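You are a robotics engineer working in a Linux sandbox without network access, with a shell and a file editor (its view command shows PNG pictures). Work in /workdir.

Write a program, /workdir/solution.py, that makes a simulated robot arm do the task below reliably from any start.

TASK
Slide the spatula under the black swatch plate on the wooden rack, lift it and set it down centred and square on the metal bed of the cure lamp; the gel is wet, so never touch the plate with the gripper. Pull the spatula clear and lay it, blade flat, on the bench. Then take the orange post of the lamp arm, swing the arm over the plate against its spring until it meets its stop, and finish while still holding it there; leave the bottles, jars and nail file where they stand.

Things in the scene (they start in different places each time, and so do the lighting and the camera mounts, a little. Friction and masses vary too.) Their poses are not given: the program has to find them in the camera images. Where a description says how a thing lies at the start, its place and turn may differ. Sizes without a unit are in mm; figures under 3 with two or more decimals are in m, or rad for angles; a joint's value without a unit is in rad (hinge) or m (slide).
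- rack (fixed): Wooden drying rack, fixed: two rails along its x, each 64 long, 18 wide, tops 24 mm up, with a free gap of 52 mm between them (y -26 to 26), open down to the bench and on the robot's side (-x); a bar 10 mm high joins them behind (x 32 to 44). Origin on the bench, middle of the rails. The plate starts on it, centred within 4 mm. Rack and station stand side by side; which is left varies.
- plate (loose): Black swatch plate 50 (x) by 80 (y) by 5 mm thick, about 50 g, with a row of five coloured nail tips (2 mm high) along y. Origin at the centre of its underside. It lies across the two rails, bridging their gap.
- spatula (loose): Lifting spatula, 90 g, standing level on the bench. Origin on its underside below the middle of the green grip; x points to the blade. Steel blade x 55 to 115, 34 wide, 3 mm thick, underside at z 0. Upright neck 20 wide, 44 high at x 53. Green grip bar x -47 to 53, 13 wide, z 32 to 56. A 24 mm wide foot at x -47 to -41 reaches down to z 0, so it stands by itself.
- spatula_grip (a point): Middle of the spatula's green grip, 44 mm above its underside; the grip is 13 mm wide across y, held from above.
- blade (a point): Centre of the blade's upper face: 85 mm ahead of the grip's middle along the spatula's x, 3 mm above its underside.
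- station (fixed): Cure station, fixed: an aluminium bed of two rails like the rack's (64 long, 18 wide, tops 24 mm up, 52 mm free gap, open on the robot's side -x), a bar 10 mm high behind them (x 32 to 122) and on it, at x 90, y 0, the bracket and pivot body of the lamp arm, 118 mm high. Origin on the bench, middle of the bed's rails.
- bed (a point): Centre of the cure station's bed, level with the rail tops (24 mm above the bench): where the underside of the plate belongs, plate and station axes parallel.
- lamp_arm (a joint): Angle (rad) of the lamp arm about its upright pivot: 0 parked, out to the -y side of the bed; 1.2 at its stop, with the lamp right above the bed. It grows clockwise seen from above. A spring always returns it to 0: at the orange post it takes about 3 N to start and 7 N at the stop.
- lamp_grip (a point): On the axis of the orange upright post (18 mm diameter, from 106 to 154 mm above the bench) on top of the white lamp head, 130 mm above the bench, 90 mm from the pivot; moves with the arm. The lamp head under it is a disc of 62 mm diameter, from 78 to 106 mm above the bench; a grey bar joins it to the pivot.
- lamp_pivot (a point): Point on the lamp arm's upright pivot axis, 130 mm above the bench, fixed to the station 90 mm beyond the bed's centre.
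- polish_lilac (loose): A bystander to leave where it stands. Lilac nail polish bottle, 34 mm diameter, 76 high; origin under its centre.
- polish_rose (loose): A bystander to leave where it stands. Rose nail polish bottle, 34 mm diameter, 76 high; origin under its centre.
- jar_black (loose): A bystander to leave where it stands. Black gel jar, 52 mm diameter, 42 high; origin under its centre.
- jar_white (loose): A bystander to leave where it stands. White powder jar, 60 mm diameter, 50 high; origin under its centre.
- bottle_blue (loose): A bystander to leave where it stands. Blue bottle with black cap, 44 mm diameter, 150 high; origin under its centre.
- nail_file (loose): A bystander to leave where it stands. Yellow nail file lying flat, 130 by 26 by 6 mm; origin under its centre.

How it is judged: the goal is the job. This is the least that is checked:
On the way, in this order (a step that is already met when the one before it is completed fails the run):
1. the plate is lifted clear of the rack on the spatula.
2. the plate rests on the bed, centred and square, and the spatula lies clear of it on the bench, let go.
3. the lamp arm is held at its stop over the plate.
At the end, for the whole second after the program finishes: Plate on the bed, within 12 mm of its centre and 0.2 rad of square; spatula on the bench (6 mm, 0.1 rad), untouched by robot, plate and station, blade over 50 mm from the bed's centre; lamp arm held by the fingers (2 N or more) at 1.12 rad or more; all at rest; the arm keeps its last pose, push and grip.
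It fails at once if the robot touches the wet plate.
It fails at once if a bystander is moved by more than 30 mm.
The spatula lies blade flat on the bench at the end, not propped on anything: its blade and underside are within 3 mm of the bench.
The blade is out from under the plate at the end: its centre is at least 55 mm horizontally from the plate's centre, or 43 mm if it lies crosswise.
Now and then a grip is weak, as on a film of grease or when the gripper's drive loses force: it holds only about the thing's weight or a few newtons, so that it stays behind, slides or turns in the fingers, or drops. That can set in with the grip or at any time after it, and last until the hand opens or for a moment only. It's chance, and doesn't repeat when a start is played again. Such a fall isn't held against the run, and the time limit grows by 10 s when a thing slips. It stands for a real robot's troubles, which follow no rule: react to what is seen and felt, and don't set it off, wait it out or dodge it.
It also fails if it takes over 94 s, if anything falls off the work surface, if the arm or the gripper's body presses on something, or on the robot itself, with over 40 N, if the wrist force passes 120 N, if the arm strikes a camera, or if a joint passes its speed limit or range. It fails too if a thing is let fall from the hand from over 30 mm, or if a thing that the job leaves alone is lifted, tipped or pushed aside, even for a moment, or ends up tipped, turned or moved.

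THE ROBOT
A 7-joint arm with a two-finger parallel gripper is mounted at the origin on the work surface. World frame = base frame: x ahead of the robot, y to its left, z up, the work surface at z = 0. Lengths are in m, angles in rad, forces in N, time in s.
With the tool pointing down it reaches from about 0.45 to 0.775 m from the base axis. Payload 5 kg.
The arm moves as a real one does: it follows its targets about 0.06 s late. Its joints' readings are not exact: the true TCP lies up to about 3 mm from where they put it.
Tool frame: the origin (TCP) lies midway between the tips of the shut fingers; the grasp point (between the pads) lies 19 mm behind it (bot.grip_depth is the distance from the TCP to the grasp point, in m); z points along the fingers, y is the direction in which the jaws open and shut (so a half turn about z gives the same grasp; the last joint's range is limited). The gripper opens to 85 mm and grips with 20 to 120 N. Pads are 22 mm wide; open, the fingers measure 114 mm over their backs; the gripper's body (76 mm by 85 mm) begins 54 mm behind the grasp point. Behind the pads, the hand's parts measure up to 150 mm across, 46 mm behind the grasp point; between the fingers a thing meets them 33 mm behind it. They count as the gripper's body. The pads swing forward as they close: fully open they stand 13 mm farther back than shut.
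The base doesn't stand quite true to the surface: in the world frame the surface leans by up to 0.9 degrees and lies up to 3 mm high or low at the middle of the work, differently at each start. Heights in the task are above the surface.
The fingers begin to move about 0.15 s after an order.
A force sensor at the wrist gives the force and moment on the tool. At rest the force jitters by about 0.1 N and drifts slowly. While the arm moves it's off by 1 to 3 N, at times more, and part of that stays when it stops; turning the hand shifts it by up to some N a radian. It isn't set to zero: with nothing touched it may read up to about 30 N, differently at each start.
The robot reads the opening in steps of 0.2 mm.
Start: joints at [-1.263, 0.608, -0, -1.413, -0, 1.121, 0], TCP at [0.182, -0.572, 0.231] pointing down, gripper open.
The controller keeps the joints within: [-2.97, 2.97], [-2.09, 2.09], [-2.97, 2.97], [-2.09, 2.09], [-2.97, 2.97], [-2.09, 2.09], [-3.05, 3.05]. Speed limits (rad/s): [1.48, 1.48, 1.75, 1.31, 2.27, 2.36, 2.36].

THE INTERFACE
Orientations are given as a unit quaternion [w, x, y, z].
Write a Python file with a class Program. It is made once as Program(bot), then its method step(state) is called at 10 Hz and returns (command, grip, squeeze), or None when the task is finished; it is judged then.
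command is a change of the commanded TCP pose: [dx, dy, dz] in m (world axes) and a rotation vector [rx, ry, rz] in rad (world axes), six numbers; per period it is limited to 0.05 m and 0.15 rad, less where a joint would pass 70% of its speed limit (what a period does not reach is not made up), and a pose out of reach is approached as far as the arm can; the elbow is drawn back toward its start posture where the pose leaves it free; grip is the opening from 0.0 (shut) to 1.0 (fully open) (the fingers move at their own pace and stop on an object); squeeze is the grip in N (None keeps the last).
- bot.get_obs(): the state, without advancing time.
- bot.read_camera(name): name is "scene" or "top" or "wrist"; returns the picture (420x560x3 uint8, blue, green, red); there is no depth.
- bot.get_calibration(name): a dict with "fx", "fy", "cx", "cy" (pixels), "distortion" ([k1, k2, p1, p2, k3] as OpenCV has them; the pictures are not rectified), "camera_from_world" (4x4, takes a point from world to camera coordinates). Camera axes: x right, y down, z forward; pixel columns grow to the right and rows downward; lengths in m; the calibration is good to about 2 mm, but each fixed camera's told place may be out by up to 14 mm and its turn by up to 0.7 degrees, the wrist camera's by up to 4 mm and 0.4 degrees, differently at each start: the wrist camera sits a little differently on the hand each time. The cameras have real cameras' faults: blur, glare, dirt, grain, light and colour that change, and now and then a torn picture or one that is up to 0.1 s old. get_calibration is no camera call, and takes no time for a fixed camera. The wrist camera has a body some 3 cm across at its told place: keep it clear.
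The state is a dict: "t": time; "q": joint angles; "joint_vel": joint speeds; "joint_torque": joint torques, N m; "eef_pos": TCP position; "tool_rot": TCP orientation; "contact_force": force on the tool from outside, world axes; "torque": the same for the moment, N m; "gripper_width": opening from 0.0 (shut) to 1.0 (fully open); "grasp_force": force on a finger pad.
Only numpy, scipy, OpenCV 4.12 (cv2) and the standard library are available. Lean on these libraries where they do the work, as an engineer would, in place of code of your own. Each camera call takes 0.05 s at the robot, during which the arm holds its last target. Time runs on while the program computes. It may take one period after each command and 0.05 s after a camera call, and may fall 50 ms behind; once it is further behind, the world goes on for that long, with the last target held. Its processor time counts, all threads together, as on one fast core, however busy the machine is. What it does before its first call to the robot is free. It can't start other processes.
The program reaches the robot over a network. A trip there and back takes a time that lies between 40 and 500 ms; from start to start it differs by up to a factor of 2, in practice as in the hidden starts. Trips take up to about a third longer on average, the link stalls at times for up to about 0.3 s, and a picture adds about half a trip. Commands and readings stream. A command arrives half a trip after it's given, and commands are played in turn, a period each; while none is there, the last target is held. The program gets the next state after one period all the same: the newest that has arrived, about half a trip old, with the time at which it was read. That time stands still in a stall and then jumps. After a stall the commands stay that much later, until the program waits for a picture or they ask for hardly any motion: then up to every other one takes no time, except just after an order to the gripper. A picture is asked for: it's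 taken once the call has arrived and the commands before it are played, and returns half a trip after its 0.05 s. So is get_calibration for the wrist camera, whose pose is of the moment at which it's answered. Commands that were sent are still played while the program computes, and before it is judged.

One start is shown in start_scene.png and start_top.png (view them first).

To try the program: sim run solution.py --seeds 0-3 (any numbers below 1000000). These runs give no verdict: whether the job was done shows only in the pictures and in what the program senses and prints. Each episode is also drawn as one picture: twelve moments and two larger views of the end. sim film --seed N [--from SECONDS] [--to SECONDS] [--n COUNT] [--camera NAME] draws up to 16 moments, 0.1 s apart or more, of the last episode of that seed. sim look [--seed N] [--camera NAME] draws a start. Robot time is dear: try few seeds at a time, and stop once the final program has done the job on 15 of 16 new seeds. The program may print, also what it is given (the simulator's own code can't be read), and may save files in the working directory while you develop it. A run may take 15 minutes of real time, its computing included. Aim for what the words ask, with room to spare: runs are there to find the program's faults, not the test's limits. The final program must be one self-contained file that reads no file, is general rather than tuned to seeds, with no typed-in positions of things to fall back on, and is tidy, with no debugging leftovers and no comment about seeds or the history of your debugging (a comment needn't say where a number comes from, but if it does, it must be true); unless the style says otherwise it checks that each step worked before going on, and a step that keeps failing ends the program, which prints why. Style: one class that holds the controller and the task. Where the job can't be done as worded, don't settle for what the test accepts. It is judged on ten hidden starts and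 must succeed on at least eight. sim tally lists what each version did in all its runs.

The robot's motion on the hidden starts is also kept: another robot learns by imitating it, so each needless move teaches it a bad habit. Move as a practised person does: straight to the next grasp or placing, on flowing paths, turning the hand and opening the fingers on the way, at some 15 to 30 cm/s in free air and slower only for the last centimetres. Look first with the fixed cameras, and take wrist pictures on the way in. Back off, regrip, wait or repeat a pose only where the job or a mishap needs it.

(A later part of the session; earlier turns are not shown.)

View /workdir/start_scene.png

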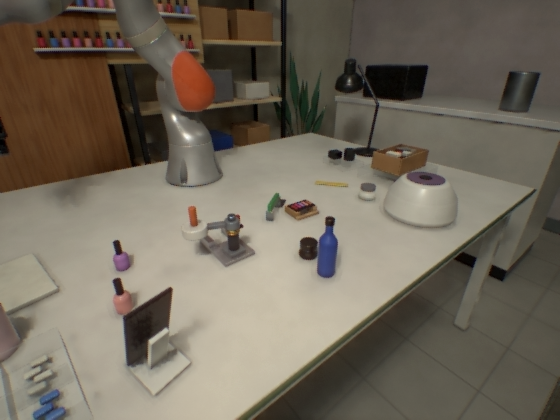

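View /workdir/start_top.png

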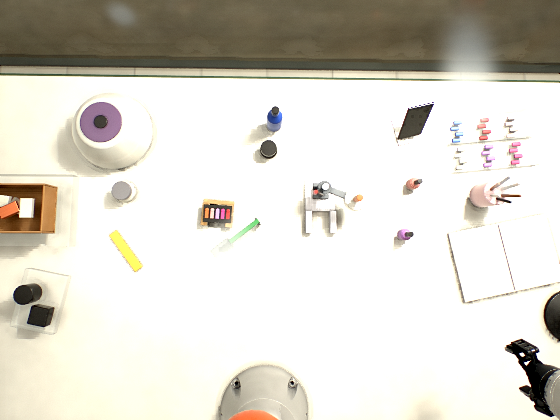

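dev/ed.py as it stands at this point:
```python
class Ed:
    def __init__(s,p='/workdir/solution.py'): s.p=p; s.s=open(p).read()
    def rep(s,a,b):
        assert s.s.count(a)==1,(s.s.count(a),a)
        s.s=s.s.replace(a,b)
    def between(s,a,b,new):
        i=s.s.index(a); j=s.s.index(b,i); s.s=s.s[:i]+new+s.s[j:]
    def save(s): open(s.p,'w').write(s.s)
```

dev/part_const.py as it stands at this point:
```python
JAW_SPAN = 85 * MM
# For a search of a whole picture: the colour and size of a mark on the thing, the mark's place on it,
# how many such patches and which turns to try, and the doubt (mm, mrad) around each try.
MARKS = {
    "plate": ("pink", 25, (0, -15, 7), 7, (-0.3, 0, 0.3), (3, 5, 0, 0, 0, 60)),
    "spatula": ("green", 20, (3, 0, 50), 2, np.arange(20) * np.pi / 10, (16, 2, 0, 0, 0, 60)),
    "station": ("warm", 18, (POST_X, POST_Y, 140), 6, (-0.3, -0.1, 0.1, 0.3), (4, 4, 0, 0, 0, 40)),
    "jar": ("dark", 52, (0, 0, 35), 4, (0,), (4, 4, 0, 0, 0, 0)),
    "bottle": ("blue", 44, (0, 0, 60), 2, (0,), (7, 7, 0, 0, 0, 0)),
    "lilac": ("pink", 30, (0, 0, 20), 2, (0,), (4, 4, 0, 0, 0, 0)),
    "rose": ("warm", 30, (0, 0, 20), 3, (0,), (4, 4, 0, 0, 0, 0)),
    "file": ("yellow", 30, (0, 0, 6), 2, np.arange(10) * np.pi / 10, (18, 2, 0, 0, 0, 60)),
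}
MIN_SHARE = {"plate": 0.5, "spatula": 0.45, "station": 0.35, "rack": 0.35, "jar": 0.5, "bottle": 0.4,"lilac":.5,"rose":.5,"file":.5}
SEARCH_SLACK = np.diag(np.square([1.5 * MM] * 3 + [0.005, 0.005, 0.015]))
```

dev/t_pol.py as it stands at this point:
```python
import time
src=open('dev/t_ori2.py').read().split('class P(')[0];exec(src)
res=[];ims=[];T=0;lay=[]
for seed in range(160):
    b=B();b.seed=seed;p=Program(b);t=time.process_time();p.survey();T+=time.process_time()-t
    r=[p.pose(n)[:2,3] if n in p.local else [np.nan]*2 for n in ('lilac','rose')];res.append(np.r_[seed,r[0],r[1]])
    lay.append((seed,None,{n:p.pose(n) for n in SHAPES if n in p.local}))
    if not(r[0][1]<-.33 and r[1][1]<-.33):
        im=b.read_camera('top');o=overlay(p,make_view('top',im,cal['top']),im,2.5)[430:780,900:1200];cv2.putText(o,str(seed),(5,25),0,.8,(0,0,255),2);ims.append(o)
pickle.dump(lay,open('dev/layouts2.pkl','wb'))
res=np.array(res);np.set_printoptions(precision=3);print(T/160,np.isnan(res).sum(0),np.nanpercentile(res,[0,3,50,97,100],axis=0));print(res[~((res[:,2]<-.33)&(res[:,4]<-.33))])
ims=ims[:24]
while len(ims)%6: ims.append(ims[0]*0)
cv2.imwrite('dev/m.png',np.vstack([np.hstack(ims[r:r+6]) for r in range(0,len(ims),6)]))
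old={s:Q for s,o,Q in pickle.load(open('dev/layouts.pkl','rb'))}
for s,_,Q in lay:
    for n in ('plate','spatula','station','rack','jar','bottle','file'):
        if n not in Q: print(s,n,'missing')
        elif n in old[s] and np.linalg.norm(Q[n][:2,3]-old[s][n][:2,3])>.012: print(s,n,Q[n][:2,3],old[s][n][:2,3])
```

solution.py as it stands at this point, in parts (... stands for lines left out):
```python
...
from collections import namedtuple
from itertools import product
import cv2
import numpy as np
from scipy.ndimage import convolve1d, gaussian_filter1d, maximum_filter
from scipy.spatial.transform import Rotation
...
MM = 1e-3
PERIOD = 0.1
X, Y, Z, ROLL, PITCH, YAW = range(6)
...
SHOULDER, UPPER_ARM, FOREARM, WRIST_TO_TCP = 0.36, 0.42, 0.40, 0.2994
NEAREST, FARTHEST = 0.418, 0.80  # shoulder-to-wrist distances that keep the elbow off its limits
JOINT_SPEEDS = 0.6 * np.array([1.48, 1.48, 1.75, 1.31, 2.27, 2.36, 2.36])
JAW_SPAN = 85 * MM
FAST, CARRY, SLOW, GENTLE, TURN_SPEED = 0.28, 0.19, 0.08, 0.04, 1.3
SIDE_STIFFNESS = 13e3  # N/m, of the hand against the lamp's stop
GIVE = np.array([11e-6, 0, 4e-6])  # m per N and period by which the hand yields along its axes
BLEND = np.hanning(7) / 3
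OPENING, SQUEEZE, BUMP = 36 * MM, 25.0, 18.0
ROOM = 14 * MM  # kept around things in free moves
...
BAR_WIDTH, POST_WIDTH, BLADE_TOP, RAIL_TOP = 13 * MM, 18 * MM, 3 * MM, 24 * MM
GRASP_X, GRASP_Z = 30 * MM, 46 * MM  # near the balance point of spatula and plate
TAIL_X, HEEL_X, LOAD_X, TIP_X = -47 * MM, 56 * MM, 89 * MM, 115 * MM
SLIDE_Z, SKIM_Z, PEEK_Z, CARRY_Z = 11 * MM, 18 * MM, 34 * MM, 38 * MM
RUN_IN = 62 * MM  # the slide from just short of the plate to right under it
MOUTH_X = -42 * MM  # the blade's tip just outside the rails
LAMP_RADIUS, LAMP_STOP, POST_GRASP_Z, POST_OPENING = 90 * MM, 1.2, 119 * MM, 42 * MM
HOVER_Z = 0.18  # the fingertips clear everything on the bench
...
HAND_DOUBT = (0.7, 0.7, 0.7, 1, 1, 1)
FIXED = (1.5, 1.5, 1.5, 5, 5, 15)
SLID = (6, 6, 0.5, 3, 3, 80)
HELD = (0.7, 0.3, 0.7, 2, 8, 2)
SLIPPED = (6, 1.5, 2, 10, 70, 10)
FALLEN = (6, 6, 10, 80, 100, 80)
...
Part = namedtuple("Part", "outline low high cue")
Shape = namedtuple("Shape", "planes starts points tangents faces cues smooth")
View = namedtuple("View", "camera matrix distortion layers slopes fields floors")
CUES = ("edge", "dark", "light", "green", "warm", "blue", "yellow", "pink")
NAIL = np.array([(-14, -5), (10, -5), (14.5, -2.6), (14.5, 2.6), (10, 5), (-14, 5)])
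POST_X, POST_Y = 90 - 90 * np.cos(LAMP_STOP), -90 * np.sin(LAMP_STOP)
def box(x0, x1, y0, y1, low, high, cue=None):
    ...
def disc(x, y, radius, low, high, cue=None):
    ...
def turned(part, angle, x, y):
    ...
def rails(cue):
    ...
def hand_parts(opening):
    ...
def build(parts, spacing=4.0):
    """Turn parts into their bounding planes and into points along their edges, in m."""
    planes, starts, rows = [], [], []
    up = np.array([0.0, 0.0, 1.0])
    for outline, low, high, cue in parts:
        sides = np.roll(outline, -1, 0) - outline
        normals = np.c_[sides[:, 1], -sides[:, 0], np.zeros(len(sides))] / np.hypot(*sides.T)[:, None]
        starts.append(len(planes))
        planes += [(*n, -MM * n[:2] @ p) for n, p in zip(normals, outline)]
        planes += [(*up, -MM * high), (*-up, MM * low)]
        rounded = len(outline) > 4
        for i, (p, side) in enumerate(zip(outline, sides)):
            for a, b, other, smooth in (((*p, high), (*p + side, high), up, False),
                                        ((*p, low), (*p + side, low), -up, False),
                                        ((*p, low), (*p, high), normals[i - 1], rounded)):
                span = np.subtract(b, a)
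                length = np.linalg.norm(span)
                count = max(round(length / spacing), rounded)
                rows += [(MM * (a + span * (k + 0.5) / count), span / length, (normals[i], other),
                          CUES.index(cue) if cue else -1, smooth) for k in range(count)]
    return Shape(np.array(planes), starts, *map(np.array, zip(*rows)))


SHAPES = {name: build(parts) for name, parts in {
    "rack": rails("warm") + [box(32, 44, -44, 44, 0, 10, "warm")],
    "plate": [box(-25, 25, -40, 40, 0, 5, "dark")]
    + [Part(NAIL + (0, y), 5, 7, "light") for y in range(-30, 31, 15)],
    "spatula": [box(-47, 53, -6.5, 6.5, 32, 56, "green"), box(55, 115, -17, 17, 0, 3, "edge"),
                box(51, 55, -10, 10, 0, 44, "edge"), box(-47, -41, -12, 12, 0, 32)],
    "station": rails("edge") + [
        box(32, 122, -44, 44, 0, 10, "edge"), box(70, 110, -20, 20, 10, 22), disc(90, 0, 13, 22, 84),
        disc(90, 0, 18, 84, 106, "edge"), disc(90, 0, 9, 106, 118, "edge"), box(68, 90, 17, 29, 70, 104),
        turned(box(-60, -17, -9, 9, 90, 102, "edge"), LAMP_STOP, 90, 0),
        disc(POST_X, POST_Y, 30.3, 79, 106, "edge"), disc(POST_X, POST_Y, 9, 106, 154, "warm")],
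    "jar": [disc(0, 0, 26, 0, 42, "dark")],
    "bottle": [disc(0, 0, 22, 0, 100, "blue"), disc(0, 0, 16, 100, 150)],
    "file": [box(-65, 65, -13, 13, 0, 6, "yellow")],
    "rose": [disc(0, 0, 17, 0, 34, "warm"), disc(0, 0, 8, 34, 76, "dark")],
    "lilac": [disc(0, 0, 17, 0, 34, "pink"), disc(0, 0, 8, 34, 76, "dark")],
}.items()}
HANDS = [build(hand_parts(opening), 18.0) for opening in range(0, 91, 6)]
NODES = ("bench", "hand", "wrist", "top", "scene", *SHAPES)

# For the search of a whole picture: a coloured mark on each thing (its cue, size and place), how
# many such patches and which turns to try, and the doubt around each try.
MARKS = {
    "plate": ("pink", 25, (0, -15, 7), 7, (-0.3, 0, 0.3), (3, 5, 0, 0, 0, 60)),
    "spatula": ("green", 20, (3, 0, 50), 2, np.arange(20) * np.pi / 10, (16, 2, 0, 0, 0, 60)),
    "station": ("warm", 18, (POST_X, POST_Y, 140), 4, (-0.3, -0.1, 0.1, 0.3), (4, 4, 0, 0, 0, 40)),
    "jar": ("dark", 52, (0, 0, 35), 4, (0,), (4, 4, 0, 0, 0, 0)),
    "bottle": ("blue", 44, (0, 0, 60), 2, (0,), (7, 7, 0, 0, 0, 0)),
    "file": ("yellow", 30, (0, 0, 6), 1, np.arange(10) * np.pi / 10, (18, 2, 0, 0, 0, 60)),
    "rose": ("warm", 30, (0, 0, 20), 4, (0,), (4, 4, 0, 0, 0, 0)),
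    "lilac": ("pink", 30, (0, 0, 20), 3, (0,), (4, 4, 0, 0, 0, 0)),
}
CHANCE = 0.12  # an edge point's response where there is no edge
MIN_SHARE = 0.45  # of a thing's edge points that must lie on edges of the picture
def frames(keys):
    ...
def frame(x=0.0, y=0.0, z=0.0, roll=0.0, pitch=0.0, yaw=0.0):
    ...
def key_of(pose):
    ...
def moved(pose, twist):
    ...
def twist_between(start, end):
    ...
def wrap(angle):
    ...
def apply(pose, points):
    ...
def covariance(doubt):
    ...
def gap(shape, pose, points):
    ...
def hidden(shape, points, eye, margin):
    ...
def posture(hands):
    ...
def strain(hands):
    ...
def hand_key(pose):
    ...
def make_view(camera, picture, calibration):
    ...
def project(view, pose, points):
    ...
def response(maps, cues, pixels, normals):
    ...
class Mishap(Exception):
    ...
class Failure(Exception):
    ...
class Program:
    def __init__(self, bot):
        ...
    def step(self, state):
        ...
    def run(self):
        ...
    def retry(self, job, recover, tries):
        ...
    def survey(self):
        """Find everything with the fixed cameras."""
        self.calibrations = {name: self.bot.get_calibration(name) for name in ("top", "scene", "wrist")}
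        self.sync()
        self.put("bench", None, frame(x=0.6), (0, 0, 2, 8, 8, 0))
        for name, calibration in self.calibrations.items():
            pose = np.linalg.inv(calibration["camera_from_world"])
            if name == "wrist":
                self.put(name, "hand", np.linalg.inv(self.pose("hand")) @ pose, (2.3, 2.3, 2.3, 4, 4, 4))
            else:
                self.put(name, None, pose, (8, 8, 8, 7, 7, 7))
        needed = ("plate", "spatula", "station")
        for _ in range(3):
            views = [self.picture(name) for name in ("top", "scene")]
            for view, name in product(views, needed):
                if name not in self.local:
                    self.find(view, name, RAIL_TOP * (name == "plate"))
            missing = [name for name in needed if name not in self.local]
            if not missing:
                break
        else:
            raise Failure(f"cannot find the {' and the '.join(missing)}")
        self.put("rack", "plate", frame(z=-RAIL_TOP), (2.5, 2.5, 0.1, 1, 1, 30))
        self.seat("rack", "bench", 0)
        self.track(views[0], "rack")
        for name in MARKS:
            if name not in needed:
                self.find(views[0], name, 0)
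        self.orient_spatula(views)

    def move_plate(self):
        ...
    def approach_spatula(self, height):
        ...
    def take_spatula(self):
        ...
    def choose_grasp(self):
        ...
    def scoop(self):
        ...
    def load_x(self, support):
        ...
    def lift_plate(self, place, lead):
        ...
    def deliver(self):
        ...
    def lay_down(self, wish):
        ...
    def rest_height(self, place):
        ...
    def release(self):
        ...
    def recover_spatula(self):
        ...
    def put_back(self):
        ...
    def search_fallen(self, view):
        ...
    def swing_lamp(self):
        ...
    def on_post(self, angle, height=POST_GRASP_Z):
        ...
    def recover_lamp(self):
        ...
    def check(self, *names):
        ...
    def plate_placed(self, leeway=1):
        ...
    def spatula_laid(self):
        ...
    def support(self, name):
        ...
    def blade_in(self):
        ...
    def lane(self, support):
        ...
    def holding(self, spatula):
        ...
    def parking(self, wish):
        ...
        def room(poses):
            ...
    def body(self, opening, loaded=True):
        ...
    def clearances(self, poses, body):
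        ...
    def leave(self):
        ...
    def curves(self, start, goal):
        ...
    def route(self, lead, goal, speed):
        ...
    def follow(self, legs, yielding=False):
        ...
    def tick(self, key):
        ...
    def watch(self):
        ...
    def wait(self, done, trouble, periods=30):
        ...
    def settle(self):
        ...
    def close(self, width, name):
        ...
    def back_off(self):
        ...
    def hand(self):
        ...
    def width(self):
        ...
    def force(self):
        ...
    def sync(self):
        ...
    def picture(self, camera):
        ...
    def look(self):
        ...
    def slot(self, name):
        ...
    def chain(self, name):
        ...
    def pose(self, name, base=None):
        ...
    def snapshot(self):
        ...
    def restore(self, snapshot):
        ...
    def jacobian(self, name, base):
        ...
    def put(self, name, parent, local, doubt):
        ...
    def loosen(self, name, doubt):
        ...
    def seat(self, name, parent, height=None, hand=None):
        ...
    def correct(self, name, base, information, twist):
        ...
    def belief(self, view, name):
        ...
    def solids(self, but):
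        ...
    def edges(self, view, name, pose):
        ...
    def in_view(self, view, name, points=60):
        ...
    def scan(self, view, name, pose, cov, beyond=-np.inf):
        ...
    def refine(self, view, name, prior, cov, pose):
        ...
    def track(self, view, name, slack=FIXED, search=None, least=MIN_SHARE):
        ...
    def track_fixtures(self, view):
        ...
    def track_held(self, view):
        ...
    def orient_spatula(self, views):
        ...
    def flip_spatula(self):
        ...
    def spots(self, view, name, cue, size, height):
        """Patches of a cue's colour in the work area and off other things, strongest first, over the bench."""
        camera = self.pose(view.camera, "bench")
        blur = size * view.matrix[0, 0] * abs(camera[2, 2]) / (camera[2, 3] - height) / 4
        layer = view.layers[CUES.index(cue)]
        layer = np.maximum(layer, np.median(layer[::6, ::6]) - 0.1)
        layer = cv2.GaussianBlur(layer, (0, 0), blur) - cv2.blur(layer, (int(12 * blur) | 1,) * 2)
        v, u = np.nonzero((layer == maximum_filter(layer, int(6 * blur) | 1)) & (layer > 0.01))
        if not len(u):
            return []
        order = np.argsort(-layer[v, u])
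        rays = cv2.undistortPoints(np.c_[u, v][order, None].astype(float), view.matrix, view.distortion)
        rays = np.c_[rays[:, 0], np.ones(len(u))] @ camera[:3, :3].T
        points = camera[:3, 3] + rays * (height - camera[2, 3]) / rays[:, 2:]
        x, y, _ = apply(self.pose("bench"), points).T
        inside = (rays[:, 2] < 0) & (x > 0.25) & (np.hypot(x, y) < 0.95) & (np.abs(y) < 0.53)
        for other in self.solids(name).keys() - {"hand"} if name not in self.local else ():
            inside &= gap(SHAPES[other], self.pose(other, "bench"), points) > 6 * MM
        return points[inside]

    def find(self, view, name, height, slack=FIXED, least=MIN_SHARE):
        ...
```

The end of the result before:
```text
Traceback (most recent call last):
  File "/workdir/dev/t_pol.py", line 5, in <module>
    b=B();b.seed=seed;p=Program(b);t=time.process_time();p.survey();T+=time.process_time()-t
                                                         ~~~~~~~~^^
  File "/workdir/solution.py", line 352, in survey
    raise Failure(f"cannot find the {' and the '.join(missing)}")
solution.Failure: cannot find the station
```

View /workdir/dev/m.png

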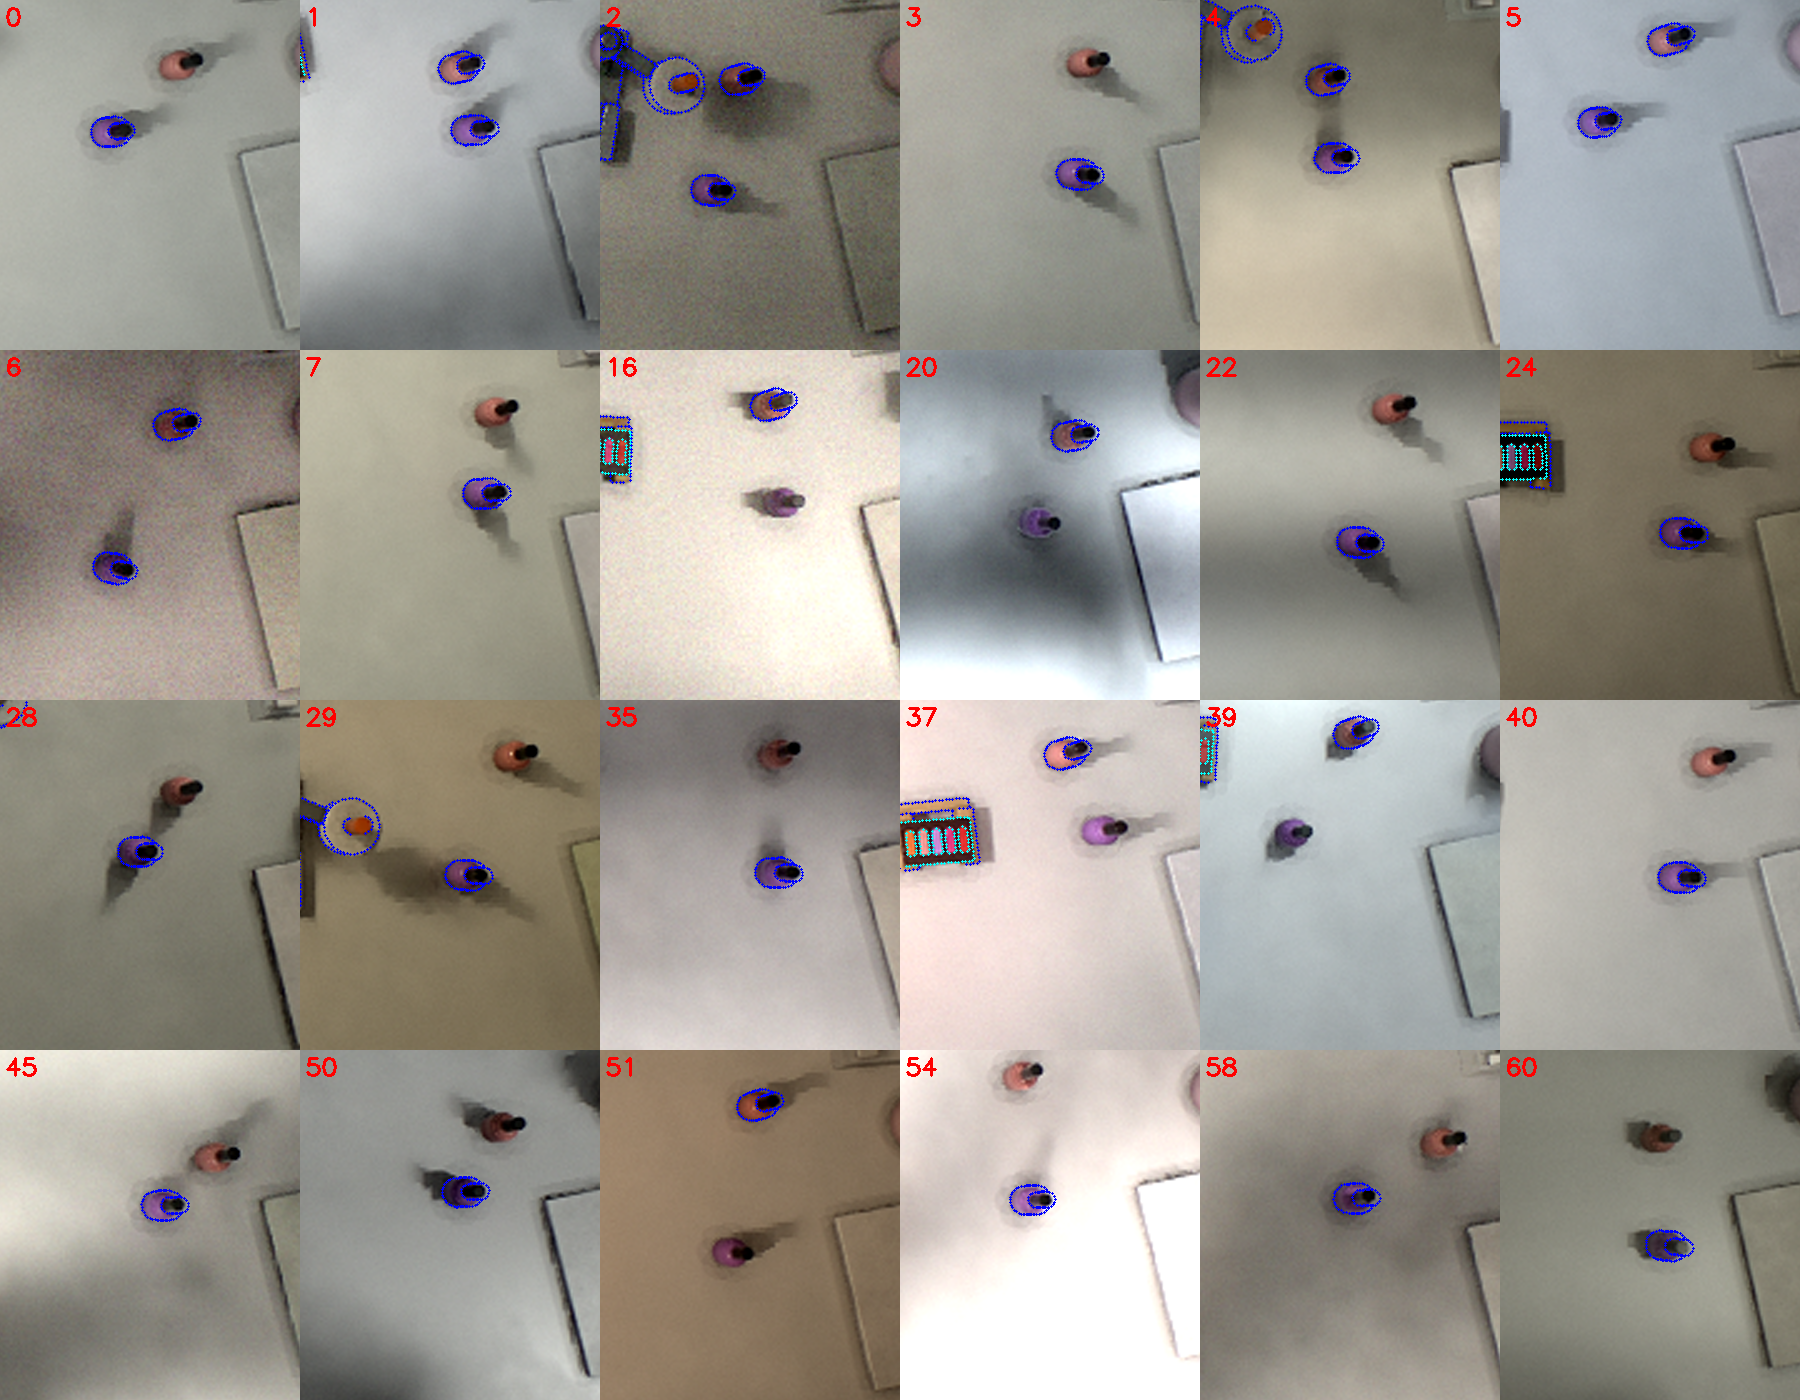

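```bash
cd /workdir; python3 - <<'E'
import sys; sys.path.insert(0,'dev')
from ed import Ed
e=Ed()
e.rep('''        needed = ("plate", "spatula", "station")
''','')
e.s=e.s.replace("product(views, needed)","product(views, NEEDED)").replace("for name in needed if","for name in NEEDED if").replace("if name not in needed:","if name not in NEEDED:")
e.rep('''NODES = (''','''NEEDED = ("plate", "spatula", "station")
NODES = (''')
e.rep('''        inside = (rays[:, 2] < 0) & (x > 0.25) & (np.hypot(x, y) < 0.95) & (np.abs(y) < 0.53)
''','''        side = 0.46 if name in NEEDED else 0.53
        inside = (rays[:, 2] < 0) & (x > 0.25) & (np.hypot(x, y) < 0.95) & (np.abs(y) < side)
''')
e.rep("(POST_X, POST_Y, 140), 4,","(POST_X, POST_Y, 140), 6,")
e.save()
s=open('dev/t_pol.py').read()
s=s.replace("res=[];ims","""class Program(Program):
    def spots(s,v,n,*a):
        r=super().spots(v,n,*a);s.sp=getattr(s,'sp',{});s.sp.setdefault(n,r);return r
ranks={n:[] for n in NEEDED}
res=[];ims""").replace("    lay.append(","""    for n in NEEDED: ranks[n].append(np.argmin(np.linalg.norm(p.sp[n][:,:2]-(p.pose(n,'bench')@np.r_[np.multiply(MARKS[n][2],MM),1])[:2],axis=1)))
    lay.append(""")+"print({n:np.bincount(r) for n,r in ranks.items()})\n"
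open('dev/t_pol.py','w').write(s)
E
OMP_NUM_THREADS=1 python3 dev/t_pol.py
```

View /workdir/dev/m.png

```text
Traceback (most recent call last):
  File "/workdir/dev/t_pol.py", line 9, in <module>
    b=B();b.seed=seed;p=Program(b);t=time.process_time();p.survey();T+=time.process_time()-t
                                                         ~~~~~~~~^^
  File "/workdir/solution.py", line 352, in survey
    raise Failure(f"cannot find the {' and the '.join(missing)}")
solution.Failure: cannot find the station
```

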